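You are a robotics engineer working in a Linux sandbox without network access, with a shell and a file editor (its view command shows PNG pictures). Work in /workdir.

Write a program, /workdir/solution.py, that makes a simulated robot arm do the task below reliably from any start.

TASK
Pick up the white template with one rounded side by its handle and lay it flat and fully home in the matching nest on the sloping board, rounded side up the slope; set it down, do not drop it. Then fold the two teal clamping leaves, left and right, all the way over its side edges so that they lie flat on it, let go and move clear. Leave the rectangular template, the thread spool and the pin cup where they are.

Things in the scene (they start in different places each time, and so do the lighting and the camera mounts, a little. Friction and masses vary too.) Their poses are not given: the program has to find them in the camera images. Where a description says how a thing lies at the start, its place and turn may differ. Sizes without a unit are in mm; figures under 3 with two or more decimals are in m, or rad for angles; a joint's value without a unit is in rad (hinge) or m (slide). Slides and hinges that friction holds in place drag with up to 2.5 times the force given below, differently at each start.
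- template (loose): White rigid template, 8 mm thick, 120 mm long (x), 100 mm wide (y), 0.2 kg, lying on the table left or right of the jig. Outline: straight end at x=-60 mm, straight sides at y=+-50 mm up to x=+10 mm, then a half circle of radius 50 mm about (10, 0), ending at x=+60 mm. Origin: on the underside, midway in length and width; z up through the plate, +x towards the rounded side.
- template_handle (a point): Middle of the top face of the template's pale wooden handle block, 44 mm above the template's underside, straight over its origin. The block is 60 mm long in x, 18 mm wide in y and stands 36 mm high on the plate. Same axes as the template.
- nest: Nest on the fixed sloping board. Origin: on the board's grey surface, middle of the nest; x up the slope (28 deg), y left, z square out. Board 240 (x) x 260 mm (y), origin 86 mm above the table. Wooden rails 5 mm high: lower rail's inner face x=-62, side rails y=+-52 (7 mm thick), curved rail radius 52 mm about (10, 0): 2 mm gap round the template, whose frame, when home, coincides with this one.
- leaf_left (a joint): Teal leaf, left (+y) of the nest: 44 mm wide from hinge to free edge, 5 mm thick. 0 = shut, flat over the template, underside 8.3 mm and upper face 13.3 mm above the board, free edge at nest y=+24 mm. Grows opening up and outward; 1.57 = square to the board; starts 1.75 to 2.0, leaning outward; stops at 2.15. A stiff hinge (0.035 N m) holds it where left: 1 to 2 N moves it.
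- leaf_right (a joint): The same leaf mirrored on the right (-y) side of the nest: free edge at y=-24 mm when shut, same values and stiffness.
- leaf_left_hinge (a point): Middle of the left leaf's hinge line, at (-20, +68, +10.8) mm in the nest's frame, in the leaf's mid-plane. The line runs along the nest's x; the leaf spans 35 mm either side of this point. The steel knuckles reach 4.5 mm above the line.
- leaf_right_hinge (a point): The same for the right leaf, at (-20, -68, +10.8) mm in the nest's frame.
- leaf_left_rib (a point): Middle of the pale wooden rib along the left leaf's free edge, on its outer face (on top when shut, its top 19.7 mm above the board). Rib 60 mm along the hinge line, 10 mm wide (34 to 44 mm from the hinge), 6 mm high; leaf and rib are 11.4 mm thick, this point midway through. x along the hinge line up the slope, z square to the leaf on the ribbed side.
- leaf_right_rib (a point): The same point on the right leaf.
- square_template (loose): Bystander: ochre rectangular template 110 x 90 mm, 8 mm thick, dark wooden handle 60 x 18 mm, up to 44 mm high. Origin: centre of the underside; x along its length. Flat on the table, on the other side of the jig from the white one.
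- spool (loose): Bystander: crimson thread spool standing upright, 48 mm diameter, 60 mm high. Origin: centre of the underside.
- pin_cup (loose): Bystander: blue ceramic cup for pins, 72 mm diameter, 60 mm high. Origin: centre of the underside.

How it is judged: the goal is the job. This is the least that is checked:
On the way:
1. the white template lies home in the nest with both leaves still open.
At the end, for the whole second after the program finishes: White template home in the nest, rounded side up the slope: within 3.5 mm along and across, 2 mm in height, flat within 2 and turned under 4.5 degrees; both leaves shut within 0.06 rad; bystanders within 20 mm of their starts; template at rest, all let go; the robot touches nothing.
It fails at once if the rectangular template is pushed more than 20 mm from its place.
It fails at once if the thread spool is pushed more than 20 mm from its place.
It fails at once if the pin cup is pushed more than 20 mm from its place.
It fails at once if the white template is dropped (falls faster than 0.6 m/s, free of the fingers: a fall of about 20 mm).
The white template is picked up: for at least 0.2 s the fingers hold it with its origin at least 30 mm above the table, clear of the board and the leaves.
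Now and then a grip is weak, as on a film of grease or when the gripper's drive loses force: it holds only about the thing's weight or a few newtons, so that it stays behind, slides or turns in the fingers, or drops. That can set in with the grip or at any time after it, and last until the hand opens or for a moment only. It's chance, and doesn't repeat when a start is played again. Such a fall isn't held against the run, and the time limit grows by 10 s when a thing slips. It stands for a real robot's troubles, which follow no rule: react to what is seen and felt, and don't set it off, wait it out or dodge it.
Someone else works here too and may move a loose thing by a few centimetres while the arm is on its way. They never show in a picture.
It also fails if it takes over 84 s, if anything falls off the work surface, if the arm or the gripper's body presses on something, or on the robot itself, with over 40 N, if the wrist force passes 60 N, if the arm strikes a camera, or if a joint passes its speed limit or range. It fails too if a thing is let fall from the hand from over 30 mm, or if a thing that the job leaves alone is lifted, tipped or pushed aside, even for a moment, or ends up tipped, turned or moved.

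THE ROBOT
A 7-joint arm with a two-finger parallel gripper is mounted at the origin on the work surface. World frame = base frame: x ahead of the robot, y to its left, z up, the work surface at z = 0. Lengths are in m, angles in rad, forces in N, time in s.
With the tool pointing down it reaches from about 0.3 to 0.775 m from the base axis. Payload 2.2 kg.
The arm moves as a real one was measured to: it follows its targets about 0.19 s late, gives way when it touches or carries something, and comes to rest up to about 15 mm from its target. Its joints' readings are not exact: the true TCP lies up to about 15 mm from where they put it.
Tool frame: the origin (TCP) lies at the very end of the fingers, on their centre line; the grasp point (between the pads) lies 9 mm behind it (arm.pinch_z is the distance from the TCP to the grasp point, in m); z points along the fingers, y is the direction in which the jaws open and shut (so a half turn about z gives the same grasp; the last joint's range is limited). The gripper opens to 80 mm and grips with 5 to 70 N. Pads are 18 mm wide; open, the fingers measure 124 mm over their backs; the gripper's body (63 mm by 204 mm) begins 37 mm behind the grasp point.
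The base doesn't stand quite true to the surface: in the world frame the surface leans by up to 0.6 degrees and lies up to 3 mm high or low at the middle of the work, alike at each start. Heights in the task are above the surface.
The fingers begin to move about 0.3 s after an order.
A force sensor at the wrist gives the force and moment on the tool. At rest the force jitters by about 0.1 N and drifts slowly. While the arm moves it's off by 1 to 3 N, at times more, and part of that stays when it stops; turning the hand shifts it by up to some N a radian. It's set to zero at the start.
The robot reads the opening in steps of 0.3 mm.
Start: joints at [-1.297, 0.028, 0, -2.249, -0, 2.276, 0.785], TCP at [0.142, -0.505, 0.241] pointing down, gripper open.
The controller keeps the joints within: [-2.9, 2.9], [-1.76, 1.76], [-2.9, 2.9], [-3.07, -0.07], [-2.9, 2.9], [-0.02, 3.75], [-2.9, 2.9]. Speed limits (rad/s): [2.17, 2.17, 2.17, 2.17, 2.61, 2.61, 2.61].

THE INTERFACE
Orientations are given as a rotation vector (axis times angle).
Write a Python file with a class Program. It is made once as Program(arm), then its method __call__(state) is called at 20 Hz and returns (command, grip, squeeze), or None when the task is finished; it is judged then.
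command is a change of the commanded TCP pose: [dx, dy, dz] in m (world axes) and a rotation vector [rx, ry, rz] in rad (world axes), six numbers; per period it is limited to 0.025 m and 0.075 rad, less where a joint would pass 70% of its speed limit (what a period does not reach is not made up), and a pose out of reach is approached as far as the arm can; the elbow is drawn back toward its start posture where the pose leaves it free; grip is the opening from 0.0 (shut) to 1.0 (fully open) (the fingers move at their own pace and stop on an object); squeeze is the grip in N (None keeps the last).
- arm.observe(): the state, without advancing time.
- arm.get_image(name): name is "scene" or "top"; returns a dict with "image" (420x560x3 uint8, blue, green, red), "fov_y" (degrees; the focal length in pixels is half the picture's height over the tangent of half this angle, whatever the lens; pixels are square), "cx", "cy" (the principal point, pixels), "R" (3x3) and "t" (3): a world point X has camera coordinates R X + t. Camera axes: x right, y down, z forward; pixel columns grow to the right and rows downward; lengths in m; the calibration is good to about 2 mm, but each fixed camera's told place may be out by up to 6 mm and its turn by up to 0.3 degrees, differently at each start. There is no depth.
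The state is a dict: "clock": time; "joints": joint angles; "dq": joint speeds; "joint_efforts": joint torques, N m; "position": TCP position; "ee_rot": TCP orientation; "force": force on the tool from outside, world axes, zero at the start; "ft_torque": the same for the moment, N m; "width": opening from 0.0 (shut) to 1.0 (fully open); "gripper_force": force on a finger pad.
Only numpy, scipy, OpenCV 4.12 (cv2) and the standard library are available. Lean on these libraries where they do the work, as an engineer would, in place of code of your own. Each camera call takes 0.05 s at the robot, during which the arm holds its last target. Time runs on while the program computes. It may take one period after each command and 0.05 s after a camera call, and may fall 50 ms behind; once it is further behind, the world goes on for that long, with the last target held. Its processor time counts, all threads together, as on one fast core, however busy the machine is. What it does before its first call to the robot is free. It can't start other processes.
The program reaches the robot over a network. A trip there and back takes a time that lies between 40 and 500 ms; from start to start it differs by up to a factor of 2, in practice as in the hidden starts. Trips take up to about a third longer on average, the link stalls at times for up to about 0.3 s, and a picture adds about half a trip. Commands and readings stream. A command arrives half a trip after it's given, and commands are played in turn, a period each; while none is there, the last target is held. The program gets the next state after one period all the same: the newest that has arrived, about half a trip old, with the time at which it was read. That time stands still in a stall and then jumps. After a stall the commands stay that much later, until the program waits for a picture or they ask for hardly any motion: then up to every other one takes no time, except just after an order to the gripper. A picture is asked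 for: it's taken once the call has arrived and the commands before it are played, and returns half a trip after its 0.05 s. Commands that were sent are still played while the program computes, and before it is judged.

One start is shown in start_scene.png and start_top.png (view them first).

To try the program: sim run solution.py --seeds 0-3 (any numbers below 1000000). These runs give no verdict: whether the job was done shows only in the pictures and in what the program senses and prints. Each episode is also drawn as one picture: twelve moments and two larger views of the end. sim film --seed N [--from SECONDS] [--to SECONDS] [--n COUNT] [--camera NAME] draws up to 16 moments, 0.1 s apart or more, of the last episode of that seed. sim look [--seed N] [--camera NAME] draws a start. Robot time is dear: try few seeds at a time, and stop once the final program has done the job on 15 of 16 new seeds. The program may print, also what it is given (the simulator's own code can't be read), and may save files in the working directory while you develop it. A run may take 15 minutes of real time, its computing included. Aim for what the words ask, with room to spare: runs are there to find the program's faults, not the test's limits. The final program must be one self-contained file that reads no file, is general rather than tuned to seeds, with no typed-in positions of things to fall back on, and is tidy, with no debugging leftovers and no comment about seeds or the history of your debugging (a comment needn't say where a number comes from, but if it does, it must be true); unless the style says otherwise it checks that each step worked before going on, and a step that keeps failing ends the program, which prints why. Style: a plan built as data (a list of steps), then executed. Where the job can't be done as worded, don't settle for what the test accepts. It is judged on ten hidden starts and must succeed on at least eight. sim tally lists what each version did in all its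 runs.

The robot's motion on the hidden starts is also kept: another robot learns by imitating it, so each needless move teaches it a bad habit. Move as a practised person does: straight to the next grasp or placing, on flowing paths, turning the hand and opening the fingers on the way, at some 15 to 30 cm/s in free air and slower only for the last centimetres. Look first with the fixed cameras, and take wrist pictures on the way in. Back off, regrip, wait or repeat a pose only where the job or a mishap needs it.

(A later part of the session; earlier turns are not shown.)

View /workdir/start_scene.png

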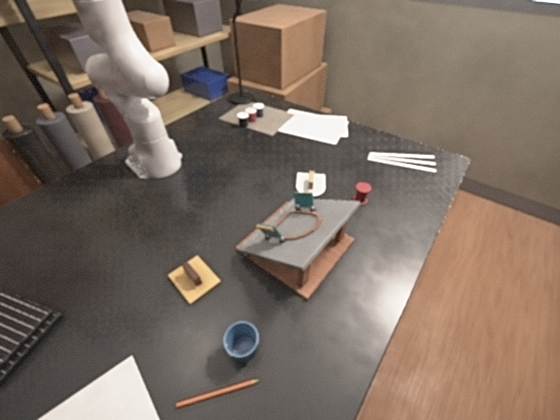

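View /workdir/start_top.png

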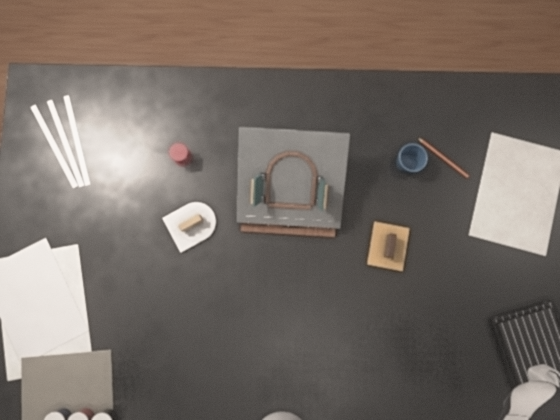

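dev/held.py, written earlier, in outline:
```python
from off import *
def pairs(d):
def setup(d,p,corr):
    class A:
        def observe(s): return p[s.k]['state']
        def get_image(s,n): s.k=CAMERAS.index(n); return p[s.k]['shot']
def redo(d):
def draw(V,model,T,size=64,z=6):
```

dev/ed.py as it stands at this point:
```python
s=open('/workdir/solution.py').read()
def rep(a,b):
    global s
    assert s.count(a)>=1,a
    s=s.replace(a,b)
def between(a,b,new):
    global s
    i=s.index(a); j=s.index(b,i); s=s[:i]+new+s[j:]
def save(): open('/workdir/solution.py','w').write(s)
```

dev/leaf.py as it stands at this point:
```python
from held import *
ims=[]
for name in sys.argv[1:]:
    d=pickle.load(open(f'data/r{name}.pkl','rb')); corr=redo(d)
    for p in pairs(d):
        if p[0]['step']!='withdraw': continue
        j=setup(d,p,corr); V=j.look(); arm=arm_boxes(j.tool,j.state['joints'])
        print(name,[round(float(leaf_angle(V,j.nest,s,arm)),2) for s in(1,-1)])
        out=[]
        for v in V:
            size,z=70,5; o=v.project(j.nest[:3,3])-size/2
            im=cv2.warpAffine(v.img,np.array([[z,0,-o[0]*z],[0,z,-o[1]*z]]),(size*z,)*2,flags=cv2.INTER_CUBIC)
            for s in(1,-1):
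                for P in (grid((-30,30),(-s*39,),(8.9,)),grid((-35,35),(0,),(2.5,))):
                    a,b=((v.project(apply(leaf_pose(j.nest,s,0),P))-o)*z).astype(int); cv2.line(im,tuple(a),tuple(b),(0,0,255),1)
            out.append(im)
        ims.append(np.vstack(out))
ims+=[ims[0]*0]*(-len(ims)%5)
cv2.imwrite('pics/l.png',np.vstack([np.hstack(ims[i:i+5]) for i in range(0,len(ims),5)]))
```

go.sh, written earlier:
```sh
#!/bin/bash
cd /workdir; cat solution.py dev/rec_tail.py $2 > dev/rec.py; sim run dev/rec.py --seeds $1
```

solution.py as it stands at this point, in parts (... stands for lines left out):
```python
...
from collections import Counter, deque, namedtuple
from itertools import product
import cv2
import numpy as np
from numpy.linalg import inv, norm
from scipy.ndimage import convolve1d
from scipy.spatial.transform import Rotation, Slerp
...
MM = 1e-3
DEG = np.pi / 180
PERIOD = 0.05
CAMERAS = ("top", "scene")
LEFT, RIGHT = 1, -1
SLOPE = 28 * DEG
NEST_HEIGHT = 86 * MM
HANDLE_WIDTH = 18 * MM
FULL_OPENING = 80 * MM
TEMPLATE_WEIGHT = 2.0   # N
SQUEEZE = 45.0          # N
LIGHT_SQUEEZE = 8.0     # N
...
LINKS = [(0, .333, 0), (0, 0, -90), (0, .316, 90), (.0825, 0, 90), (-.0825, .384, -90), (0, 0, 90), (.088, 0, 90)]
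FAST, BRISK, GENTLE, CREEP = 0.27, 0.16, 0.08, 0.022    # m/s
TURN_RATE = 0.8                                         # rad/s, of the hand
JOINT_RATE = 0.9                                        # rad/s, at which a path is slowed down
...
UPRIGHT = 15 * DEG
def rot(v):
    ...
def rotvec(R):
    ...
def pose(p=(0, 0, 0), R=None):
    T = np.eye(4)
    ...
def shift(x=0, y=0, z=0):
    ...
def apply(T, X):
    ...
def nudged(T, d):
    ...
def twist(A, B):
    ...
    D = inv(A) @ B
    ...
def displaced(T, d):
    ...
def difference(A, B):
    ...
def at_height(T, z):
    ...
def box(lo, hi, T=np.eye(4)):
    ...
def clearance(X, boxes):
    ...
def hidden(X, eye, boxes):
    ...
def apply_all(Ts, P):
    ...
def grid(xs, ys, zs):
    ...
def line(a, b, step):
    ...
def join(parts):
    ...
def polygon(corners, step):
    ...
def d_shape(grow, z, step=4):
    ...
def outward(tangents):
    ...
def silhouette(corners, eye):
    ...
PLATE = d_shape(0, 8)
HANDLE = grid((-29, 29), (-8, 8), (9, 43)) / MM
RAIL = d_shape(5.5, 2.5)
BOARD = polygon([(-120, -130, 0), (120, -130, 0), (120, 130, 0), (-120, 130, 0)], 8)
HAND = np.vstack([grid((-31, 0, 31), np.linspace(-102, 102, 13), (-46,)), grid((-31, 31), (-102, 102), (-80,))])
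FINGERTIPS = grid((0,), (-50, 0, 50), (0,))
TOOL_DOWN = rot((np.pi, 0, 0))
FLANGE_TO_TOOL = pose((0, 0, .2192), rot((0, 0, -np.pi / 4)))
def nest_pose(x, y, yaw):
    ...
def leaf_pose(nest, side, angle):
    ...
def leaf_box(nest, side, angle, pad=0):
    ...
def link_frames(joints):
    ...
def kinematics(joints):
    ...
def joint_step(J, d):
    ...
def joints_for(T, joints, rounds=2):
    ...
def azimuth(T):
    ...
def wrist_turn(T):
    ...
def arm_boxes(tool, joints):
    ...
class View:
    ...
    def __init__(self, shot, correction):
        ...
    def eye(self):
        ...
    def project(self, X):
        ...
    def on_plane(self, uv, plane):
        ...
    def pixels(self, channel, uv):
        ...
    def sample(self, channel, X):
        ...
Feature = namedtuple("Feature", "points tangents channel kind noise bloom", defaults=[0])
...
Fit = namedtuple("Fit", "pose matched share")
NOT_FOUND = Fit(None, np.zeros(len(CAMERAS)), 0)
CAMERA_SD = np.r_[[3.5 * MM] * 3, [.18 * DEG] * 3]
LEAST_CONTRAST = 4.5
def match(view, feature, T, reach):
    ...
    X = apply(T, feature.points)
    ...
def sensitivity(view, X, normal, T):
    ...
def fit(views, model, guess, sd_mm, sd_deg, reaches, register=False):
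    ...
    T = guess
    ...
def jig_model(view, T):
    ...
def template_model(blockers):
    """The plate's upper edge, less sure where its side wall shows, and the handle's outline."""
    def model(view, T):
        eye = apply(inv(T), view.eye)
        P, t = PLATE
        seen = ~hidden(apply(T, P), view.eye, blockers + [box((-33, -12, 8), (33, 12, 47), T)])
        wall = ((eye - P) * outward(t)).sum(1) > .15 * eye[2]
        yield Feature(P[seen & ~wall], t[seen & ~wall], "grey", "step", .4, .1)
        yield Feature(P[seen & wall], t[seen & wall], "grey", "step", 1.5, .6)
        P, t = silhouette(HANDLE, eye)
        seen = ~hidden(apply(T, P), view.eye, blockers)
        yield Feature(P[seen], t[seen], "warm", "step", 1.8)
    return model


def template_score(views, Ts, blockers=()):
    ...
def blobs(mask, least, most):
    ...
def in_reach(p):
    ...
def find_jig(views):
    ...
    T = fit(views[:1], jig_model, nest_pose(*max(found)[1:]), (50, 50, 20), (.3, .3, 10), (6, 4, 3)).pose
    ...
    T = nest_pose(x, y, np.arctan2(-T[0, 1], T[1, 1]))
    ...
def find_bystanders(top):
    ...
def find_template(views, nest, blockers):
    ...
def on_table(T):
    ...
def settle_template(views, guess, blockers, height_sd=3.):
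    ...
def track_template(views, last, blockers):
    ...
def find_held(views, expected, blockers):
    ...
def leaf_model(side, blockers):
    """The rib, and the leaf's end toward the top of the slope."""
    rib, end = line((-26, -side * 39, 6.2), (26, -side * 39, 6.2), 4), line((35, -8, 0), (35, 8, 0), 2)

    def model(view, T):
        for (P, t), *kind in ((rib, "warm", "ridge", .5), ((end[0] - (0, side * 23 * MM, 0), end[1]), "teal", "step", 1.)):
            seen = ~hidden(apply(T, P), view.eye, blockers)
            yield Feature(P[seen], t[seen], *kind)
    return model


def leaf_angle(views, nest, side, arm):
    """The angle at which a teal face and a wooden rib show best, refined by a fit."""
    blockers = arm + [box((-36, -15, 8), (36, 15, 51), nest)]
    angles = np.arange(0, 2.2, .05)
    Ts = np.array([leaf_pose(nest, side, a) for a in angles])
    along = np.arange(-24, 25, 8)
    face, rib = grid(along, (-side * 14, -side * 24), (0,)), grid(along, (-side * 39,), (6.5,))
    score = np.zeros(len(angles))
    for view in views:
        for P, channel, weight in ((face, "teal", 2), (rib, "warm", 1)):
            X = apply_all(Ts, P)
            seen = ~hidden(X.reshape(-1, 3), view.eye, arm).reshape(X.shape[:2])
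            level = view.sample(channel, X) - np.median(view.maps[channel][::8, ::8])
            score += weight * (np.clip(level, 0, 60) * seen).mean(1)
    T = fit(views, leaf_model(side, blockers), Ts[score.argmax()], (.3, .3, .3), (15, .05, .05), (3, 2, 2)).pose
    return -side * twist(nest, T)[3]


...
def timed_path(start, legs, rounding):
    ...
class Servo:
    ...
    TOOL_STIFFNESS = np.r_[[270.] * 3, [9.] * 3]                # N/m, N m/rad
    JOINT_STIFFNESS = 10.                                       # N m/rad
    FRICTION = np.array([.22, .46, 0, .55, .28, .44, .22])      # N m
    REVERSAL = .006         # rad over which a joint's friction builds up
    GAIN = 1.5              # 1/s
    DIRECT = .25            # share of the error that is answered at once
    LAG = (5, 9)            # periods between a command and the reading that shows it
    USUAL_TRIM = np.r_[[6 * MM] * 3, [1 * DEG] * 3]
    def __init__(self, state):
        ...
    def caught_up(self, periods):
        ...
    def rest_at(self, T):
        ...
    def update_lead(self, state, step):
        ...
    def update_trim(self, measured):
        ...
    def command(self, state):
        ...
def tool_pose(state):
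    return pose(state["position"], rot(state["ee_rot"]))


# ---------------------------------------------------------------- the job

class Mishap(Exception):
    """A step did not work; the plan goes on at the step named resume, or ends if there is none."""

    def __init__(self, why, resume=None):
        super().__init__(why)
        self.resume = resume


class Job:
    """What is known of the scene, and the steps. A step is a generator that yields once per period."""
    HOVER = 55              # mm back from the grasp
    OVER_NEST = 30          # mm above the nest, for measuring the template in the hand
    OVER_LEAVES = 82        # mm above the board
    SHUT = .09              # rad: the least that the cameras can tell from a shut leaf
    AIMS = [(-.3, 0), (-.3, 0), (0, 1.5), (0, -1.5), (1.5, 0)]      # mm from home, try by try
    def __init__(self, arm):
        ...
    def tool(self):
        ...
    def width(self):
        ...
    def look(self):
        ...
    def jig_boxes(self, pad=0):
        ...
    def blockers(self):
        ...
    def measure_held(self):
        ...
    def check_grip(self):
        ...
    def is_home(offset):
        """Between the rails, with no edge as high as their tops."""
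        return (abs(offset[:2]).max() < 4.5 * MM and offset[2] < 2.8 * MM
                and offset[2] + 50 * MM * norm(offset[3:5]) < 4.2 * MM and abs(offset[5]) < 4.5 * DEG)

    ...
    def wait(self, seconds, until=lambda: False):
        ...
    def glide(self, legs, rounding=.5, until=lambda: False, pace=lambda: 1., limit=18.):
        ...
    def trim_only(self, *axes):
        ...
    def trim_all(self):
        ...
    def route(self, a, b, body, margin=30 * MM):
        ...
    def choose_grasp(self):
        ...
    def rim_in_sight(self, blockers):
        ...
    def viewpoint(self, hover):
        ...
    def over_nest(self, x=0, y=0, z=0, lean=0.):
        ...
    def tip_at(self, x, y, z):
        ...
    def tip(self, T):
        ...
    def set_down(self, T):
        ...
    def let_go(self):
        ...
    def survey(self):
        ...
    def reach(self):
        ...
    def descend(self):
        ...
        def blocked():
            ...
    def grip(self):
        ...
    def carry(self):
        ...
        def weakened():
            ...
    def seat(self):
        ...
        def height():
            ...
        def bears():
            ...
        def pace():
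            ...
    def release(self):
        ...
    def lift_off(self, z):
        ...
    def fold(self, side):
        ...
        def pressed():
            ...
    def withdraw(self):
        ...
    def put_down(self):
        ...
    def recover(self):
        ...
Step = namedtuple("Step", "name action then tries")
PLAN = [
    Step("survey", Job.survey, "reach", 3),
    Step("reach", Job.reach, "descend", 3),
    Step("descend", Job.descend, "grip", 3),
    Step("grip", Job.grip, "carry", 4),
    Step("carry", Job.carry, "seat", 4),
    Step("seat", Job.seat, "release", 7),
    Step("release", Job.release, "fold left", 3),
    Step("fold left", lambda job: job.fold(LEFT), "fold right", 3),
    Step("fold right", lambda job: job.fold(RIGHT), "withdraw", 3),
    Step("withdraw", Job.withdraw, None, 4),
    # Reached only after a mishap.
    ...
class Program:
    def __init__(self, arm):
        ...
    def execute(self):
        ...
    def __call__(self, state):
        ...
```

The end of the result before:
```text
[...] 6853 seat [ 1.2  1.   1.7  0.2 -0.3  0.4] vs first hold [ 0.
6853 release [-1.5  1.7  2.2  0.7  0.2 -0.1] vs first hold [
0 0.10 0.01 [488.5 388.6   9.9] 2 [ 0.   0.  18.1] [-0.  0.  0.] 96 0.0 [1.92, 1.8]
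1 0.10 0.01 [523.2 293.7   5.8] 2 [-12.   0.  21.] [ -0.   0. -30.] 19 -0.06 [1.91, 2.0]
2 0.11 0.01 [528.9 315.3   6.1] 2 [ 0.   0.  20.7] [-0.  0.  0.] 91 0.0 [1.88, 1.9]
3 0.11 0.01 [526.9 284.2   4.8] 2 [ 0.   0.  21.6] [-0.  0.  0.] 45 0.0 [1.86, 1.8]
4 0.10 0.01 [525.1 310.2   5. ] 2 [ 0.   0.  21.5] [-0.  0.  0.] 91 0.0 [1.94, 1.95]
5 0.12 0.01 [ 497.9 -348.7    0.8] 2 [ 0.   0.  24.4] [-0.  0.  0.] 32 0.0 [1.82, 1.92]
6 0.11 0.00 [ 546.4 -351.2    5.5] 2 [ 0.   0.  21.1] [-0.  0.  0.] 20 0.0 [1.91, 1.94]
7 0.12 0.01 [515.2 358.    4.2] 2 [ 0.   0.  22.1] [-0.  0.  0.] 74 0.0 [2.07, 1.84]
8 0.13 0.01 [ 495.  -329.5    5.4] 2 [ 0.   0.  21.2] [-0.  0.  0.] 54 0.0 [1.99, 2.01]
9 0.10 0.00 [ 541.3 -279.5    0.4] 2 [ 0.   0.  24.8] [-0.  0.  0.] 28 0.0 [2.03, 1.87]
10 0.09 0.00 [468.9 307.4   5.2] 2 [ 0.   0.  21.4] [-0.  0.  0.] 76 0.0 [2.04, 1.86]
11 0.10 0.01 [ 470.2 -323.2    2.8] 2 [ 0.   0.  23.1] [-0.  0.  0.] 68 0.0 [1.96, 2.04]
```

```bash
cd /workdir; cat > dev/leaf2.py <<'E'
from held import *
np.set_printoptions(precision=2)
for name in sys.argv[1:]:
    d=pickle.load(open(f'data/r{name}.pkl','rb')); corr=redo(d)
    for p in pairs(d):
        if p[0]['step']!='withdraw': continue
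        j=setup(d,p,corr); V=j.look(); arm=arm_boxes(j.tool,j.state['joints'])+[box((-36,-15,8),(36,15,51),j.nest)]
        for s in(1,-1):
            T=leaf_pose(j.nest,s,0); o=[]
            F={'rib':Feature(*line((-26,-s*39,6.2),(26,-s*39,6.2),4),'warm','ridge',1),
               'ribstep':Feature(*line((26*s,-s*34,5.7),(-26*s,-s*34,5.7),4),'teal','step',1)._replace(),
               'end':Feature(*line((35,-s*28-8,0),(35,-s*28+8,0),2),'teal','step',1)}
            F['ribstep']=F['ribstep']._replace(tangents=-F['ribstep'].tangents)
            for k,v in enumerate(V):
                for nm,f in F.items():
                    X,n,off,w=match(v,f,T,3); ok=(w>0)&~hidden(X,v.eye,arm); g=sensitivity(v,X,n,T)[:,3]*-s
                    o.append('%s%d %5.2f(%2d,%4.1f)'%(nm,k,np.median(off[ok]/g[ok]) if ok.any() else np.nan,ok.sum(),g.mean()))
            print(name,'%2d'%s,' '.join(o))
E
python3 dev/leaf2.py 4906 4368 7070 6853
```

```text
4906  1 rib0  0.12(13,-4.1) ribstep0  0.85( 5,-3.7) end0  0.20( 5,-3.4) rib1   nan( 0,-12.2) ribstep1   nan( 0,-10.7) end1  0.21( 5,-8.9)
4906 -1 rib0  1.07(13, 2.1) ribstep0  1.26(13,-2.0) end0  0.41( 7,-3.4) rib1  0.19(11,-8.8) ribstep1  0.13(13, 7.6) end1  0.21( 4,-9.3)
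4906  1 rib0  0.09(13,-4.1) ribstep0  0.85( 6,-3.7) end0  0.25( 4,-3.4) rib1   nan( 0,-12.2) ribstep1   nan( 0,-10.7) end1  0.22( 5,-8.9)
4906 -1 rib0  0.48(13, 2.1) ribstep0  0.55(13,-2.0) end0  0.34( 7,-3.4) rib1 -0.06(13,-8.8) ribstep1 -0.11(13, 7.6) end1  0.03( 5,-9.3)
4368  1 rib0 -0.03(10,-2.3) ribstep0  0.64(10,-2.2) end0  0.15( 8,-4.1) rib1   nan( 0,-12.0) ribstep1  0.20( 2,-10.6) end1  0.07( 7,-9.4)
4368 -1 rib0  0.20(12, 3.8) ribstep0  0.31(12,-3.5) end0  0.31( 7,-4.1) rib1 -0.06(13,-8.4) ribstep1 -0.11(13, 7.1) end1  0.03( 6,-9.8)
7070  1 rib0  0.31(13,-3.3) ribstep0  0.43(13,-3.1) end0  0.23( 6,-3.4) rib1   nan( 0,-12.4) ribstep1   nan( 0,-10.8) end1  0.04( 7,-9.3)
7070 -1 rib0 -0.15(12, 2.6) ribstep0  0.31(12,-2.5) end0 -0.03( 5,-3.4) rib1 -0.01(13,-8.7) ribstep1 -0.08(13, 7.4) end1 -0.06( 7,-9.8)
6853  1 rib0  0.43(12,-2.7) ribstep0  0.43(12,-2.6) end0  0.27( 7,-2.9) rib1   nan( 0,-12.6) ribstep1   nan( 0,-11.1) end1  0.07( 7,-8.6)
6853 -1 rib0  0.37(10, 3.3) ribstep0  0.35(10,-3.0) end0  0.32( 7,-2.9) rib1 -0.05(13,-9.2) ribstep1 -0.07(13, 7.9) end1  0.06( 7,-9.2)
```

```bash
cd /workdir; python3 - <<'E'
import sys; sys.path.insert(0,'dev')
from ed import *
between("    rib, end = line(","    return model\n\n\ndef leaf_angle",'''    features = [Feature(*line((-26, -side * 39, 6.2), (26, -side * 39, 6.2), 4), "warm", "ridge", .7),
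                Feature(*line((35, -side * 27 - 9, 1), (35, -side * 27 + 9, 1), 2), "teal", "step", .5)]

    def model(view, T):
        for feature in features:
            seen = ~hidden(apply(T, feature.points), view.eye, blockers)
            yield feature._replace(points=feature.points[seen], tangents=feature.tangents[seen])
''')
rep("T = fit(views, leaf_model","T = fit(views[1:], leaf_model")
rep('''show best, refined by a fit."""''','''show best, refined in the slanting view."""''')
rep("SHUT = .09 ","SHUT = .12 ")
rep('"grey", "step", .4, .1)','"grey", "step", .4, .1 if eye[2] > .7 * norm(eye) else .4)')
rep('''"""The plate's upper edge, less sure where its side wall shows, and the handle's outline."""''','''"""The plate's upper edge, less sure where its side wall shows, and the handle's outline.

    The white plate spreads more in a slanting view than seen from above.
    """''')
rep("offset[2] < 2.8 * MM","offset[2] < 3.2 * MM"); rep("< 4.2 * MM","< 4.5 * MM")
save()
E
python3 dev/leaf.py 4906 4368 7070 6853; python3 dev/held.py 4906 4368 7070 6853 | cut -c1-50 | grep -v ' 2[0-9]\.'; dev/go.sh 0-3
```

```text
4906 [0.17, 0.22]
4906 [0.17, -0.05]
4368 [0.03, -0.03]
7070 [0.01, -0.05]
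6853 [0.03, -0.03]
4906 seat [ 1.5 -1.9 19.3 -0.7  0.2  0.4] vs first
4906 seat [ 0.9  0.9 -0.1  0.3 -0.2 -0.7] vs first
4906 release [-3.1  0.3 -0.3 -1.6  0.3 -0.1] vs fi
4906 seat [ 0.1 -0.1 -0.3  0.1 -0.1  0.2] vs first
4906 release [-2.3 -0.6  0.5 -0.7  0.3 -0.1] vs fi
4368 seat [ 7.7  3.  19.8 -0.1  0.1 -0.1] vs first
4368 seat [-2.  -0.2  5.9  0.  -0.3  0.2] vs first
4368 seat [-2.3 -1.  -1.2  0.  -0.6  0.1] vs first
4368 release [-2.7 -1.3 -1.9 -1.7 -0.8  1.1] vs fi
7070 seat [-0.2 -0.5  0.4 -0.1 -0.   0.1] vs first
7070 release [-2.6 -0.1 -0.1 -0.5  0.3 -0.1] vs fi
6853 seat [ 0.9  0.8  0.8  0.2 -0.3  0.4] vs first
6853 release [-1.8  1.5  1.7  0.3  0.4 -0.1] vs fi
seed 0: ran (25.19 s, 0.05 s of it while the program computed)
  peaks (forces smoothed over 0.04 s; joint_speed as a share of its limit): {'wrist_N': 11.99, 'joint_speed': 0.39}
  printed:
       0.0 None/find_jig [ 0.  0. -0. -0.  0.  0.] n=[151. 103.] 1.00
       0.0 None/settle_template [488.7 389.3   8.1   0.2   0.1  39.3] n=[135.  89.] 0.87
       5.1 reach/settle_template [490.5 388.8   8.1   0.3   0.1  36.9] n=[ 0. 83.] 0.78
       10.8 carry/find_held [-4.8 -0.8 25.7 -0.2  0.8  0.1] n=[48. 60.] 0.84
       13.2 seat/find_held [-0.9  0.6  0.   0.4 -0.2 -1. ] n=[48. 67.] 0.95
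       14.2 release/release [-2.7  0.1  0.2 -1.   0.3 -0.1] n=[44. 63.] 0.93
    Done: the template is home and both leaves are shut.
       23.2 withdraw/leaf_angle [-20.   68.   10.8  -0.2   0.   -0. ] n=[8.] 0.89
       23.2 withdraw/leaf_angle [-20.  -68.   10.8  -1.9  -0.    0. ] n=[19.] 0.86
       23.2 withdraw/withdraw [-2.5  0.5  0.5 -0.1  0.4 -0.1] n=[73. 52.] 0.82
    id 4906 leaves {1: 0.0, -1: -0.03} grasp [ 0.  0. 19.] hold [ 2.3  0.2 22.8]
        reach 0.5-5.0 Fmax 3 dq 0.71 ;    descend 5.1-7.0 Fmax 3 dq 0.20 ;    grip 7.0-7.5 Fmax 2 dq 0.07 ;    carry 7.6-10.8 Fmax 4 dq 0.88 ;    seat 10.8-13.2 Fmax 7 dq 0.30 ;    fold left 14.2-18.0 Fmax 9 dq 1.02 tip [-21.8  57.1  15.7];    fold right 18.1-21.9 Fmax 15 dq 0.42 tip [-21.  -62.6  15.9];
seed 1: ran (37.11 s, 0.05 s of it while the program computed)
  peaks (forces smoothed over 0.04 s; joint_speed as a share of its limit): {'wrist_N': 16.63, 'joint_speed': 0.42}
  printed:
       0.0 None/find_jig [ 0.  0.  0.  0. -0.  0.] n=[151.  85.] 0.98
       0.0 None/settle_template [523.3 293.9   5.    0.1  -0.1 -15.6] n=[135.   5.] 0.91
       4.6 reach/settle_template [524.  293.9   5.    0.1  -0.1 -19.5] n=[51.  7.] 0.82
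       11.1 carry/find_held [ 3.4 14.3 32.9 -0.4  0.6  0.5] n=[48. 35.] 0.52
       11.1 carry/find_held [ 3.7 14.2 32.  -0.3 -0.9  0.7] n=[48. 30.] 0.49
       12.9 seat/find_held [ 2.   3.5  8.3  0.5  0.1 -0.3] n=[49. 49.] 0.71
       12.9 seat/find_held [ 2.   3.6  7.6  1.1 -0.5  0.1] n=[49. 49.] 0.71
    13.9 s, seat: the template did not drop into the nest: it is 2.0, 3.5, 8.3 mm off
       13.9 seat/find_held [ 6.1  2.7 19.8  0.6  0.6 -0. ] n=[48. 30.] 0.55
       13.9 seat/find_held [ 5.6  2.7 21.9  1.2  5.5  0.3] n=[51. 43.] 0.67
       15.2 seat/find_held [ 0.3  3.   9.8  0.4 -0.1 -0.3] n=[46. 45.] 0.66
       15.2 seat/find_held [ 0.2  2.9 10.3  1.   2.   0.2] n=[47. 45.] 0.65
    16.2 s, seat: the template did not drop into the nest: it is 0.3, 3.0, 9.8 mm off
    16.5 s, seat: the template cannot be made out in the fingers
       16.2 seat/find_held [ 2.2  1.4 21.9  0.2  0.  -0.2] n=[45. 24.] 0.48
       16.2 seat/find_held [ 1.8  1.3 24.2  0.6  5.8  0.2] n=[49. 34.] 0.59
       18.8 recover/settle_template [ 0.7 -0.5  4.9  0.1  2.5 18.8] n=[85. 70.] 0.82
       20.3 reach/settle_template [ 0.6 -0.4  5.2 -0.5  2.3 17.2] n=[54. 71.] 0.84
       23.6 carry/find_held [-5.2  4.2 35.7 -0.3  0.2 -1.2] n=[50. 38.] 0.67
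       23.6 carry/find_held [-5.1  4.2 36.5 -0.3  4.1 -1.1] n=[48. 53.] 0.77
       25.5 seat/find_held [ 0.4  1.   2.4  0.1 -0.6 -0.1] n=[49. 55.] 0.96
       26.3 release/release [-1.7  1.1  1.8  0.2 -0.6 -0.2] n=[46. 52.] 0.95
    Done: the template is home and both leaves are shut.
       35.3 withdraw/leaf_angle [-20.   68.   10.8   0.   -0.    0. ] n=[0.] 0.00
       35.3 withdraw/leaf_angle [-20.  -68.   10.8  -1.    0.   -0. ] n=[19.] 0.86
       35.3 withdraw/withdraw [-1.7  1.4  2.6  0.6  0.1 -0.4] n=[75. 58.] 0.85
    id 6905 leaves {1: -0.0, -1: -0.02} grasp [ 0.  0. 25.] hold [ 3.  -5.  22.5]
        reach 0.3-20.3 Fmax 2 dq 0.81 ;    descend 4.6-22.2 Fmax 2 dq 0.73 ;    grip 6.7-22.4 Fmax 3 dq 0.08 ;    carry 7.3-23.6 Fmax 4 dq 0.92 ;    seat 11.1-25.4 Fmax 9 dq 0.31 ;    fold left 26.3-30.1 Fmax 13 dq 1.00 tip [-22.   57.8  16.6];    fold right 30.1-33.9 Fmax 17 dq 0.48 tip [-22.4 -59.8  17.3];
seed 2: ran (24.96 s, 0.05 s of it while the program computed)
  peaks (forces smoothed over 0.04 s; joint_speed as a share of its limit): {'wrist_N': 15.06, 'joint_speed': 0.4}; upsets: ['template was moved 19 mm at 3.9 s']
  printed:
       0.0 None/find_jig [0. 0. 0. 0. 0. 0.] n=[151. 103.] 0.98
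       0.0 None/settle_template [529.  315.5   4.7   0.2   0.1 -44.7] n=[138. 110.] 0.93
       4.7 reach/settle_template [546.3 305.4   4.6   0.3   0.1 -45.2] n=[  0. 114.] 0.88
       10.7 carry/find_held [-2.6  3.6 28.2  0.2  0.7  0.6] n=[55. 52.] 0.69
       10.7 carry/find_held [-3.1  3.8 26.9  1.3  2.6  0.6] n=[55. 62.] 0.75
       13.5 seat/find_held [-2.5 -0.1 -0.2 -0.1 -0.2  0.1] n=[51. 59.] 0.79
       14.2 release/release [-2.4 -0.5 -2.  -1.6 -1.7  1.4] n=[57. 55.] 0.75
    Done: the template is home and both leaves are shut.
       23.1 withdraw/leaf_angle [-20.   68.   10.8  -0.9  -0.   -0. ] n=[9.] 1.00
       23.1 withdraw/leaf_angle [-20.  -68.   10.8  -2.   -0.    0. ] n=[21.] 0.95
       23.1 withdraw/withdraw [-2.4 -0.1 -0.2 -0.3 -0.2  0.1] n=[62. 43.] 0.68
    id 4368 leaves {1: 0.01, -1: -0.04} grasp [ 0.  0. 22.] hold [-1.2 -1.7 23.7]
        reach 0.4-4.7 Fmax 2 dq 0.74 ;    descend 4.7-6.6 Fmax 1 dq 0.19 ;    grip 6.7-7.2 Fmax 1 dq 0.07 ;    carry 7.2-10.7 Fmax 3 dq 0.93 ;    seat 10.7-13.4 Fmax 3 dq 0.30 ;    fold left 14.2-18.0 Fmax 12 dq 1.02 tip [-22.1  58.9  17. ];    fold right 18.1-21.8 Fmax 16 dq 0.47 tip [-22.1 -61.5  17.9];
seed 3: ran (25.11 s, 0.15 s of it while the program computed)
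  peaks (forces smoothed over 0.04 s; joint_speed as a share of its limit): {'wrist_N': 14.71, 'joint_speed': 0.45}; upsets: ['template was moved 25 mm at 3.5 s']
  printed:
       0.0 None/find_jig [-0. -0.  0. -0. -0. -0.] n=[151.  94.] 0.98
       0.0 None/settle_template [527.  284.6   3.1   0.1   0.1 -29.7] n=[138.  74.] 0.89
       4.7 reach/settle_template [515.1 305.2   3.2   0.2   0.1 -30.5] n=[ 0. 81.] 0.78
       11.3 carry/find_held [ 2.4 -5.8 30.8 -0.3  0.3  0.5] n=[57. 54.] 0.76
       13.3 seat/find_held [-0.2 -0.4  0.1  0.  -0.3  0.2] n=[54. 60.] 0.86
       14.3 release/release [-0.8 -0.3  0.2 -0.5 -0.3  0.2] n=[53. 53.] 0.84
    Done: the template is home and both leaves are shut.
       23.2 withdraw/leaf_angle [-20.   68.   10.8   3.3   0.    0. ] n=[7.] 0.88
       23.2 withdraw/leaf_angle [-19.9 -68.   10.8  -2.4   0.   -0. ] n=[17.] 0.77
       23.2 withdraw/withdraw [-1.4  0.2  0.1  0.1  0.5 -0.5] n=[61. 41.] 0.66
    id 0009 leaves {1: -0.06, -1: -0.04} grasp [ 0.  0. 23.] hold [ 0.3  2.3 21.9]
        reach 0.5-4.7 Fmax 2 dq 0.66 ;    descend 4.7-6.8 Fmax 1 dq 0.30 ;    grip 6.8-7.3 Fmax 1 dq 0.07 ;    carry 7.4-11.2 Fmax 4 dq 1.19 ;    seat 11.3-13.3 Fmax 6 dq 0.49 ;    fold left 14.3-18.1 Fmax 6 dq 1.07 tip [-21.9  57.6  15.5];    fold right 18.2-21.9 Fmax 15 dq 0.52 tip [-21.9 -60.9  15.9];
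seed 0 drawn, picture: /workdir/pics/film_28_0.png
seed 1 drawn, picture: /workdir/pics/film_28_1.png
seed 2 drawn, picture: /workdir/pics/film_28_2.png
seed 3 drawn, picture: /workdir/pics/film_28_3.png
4 run
```

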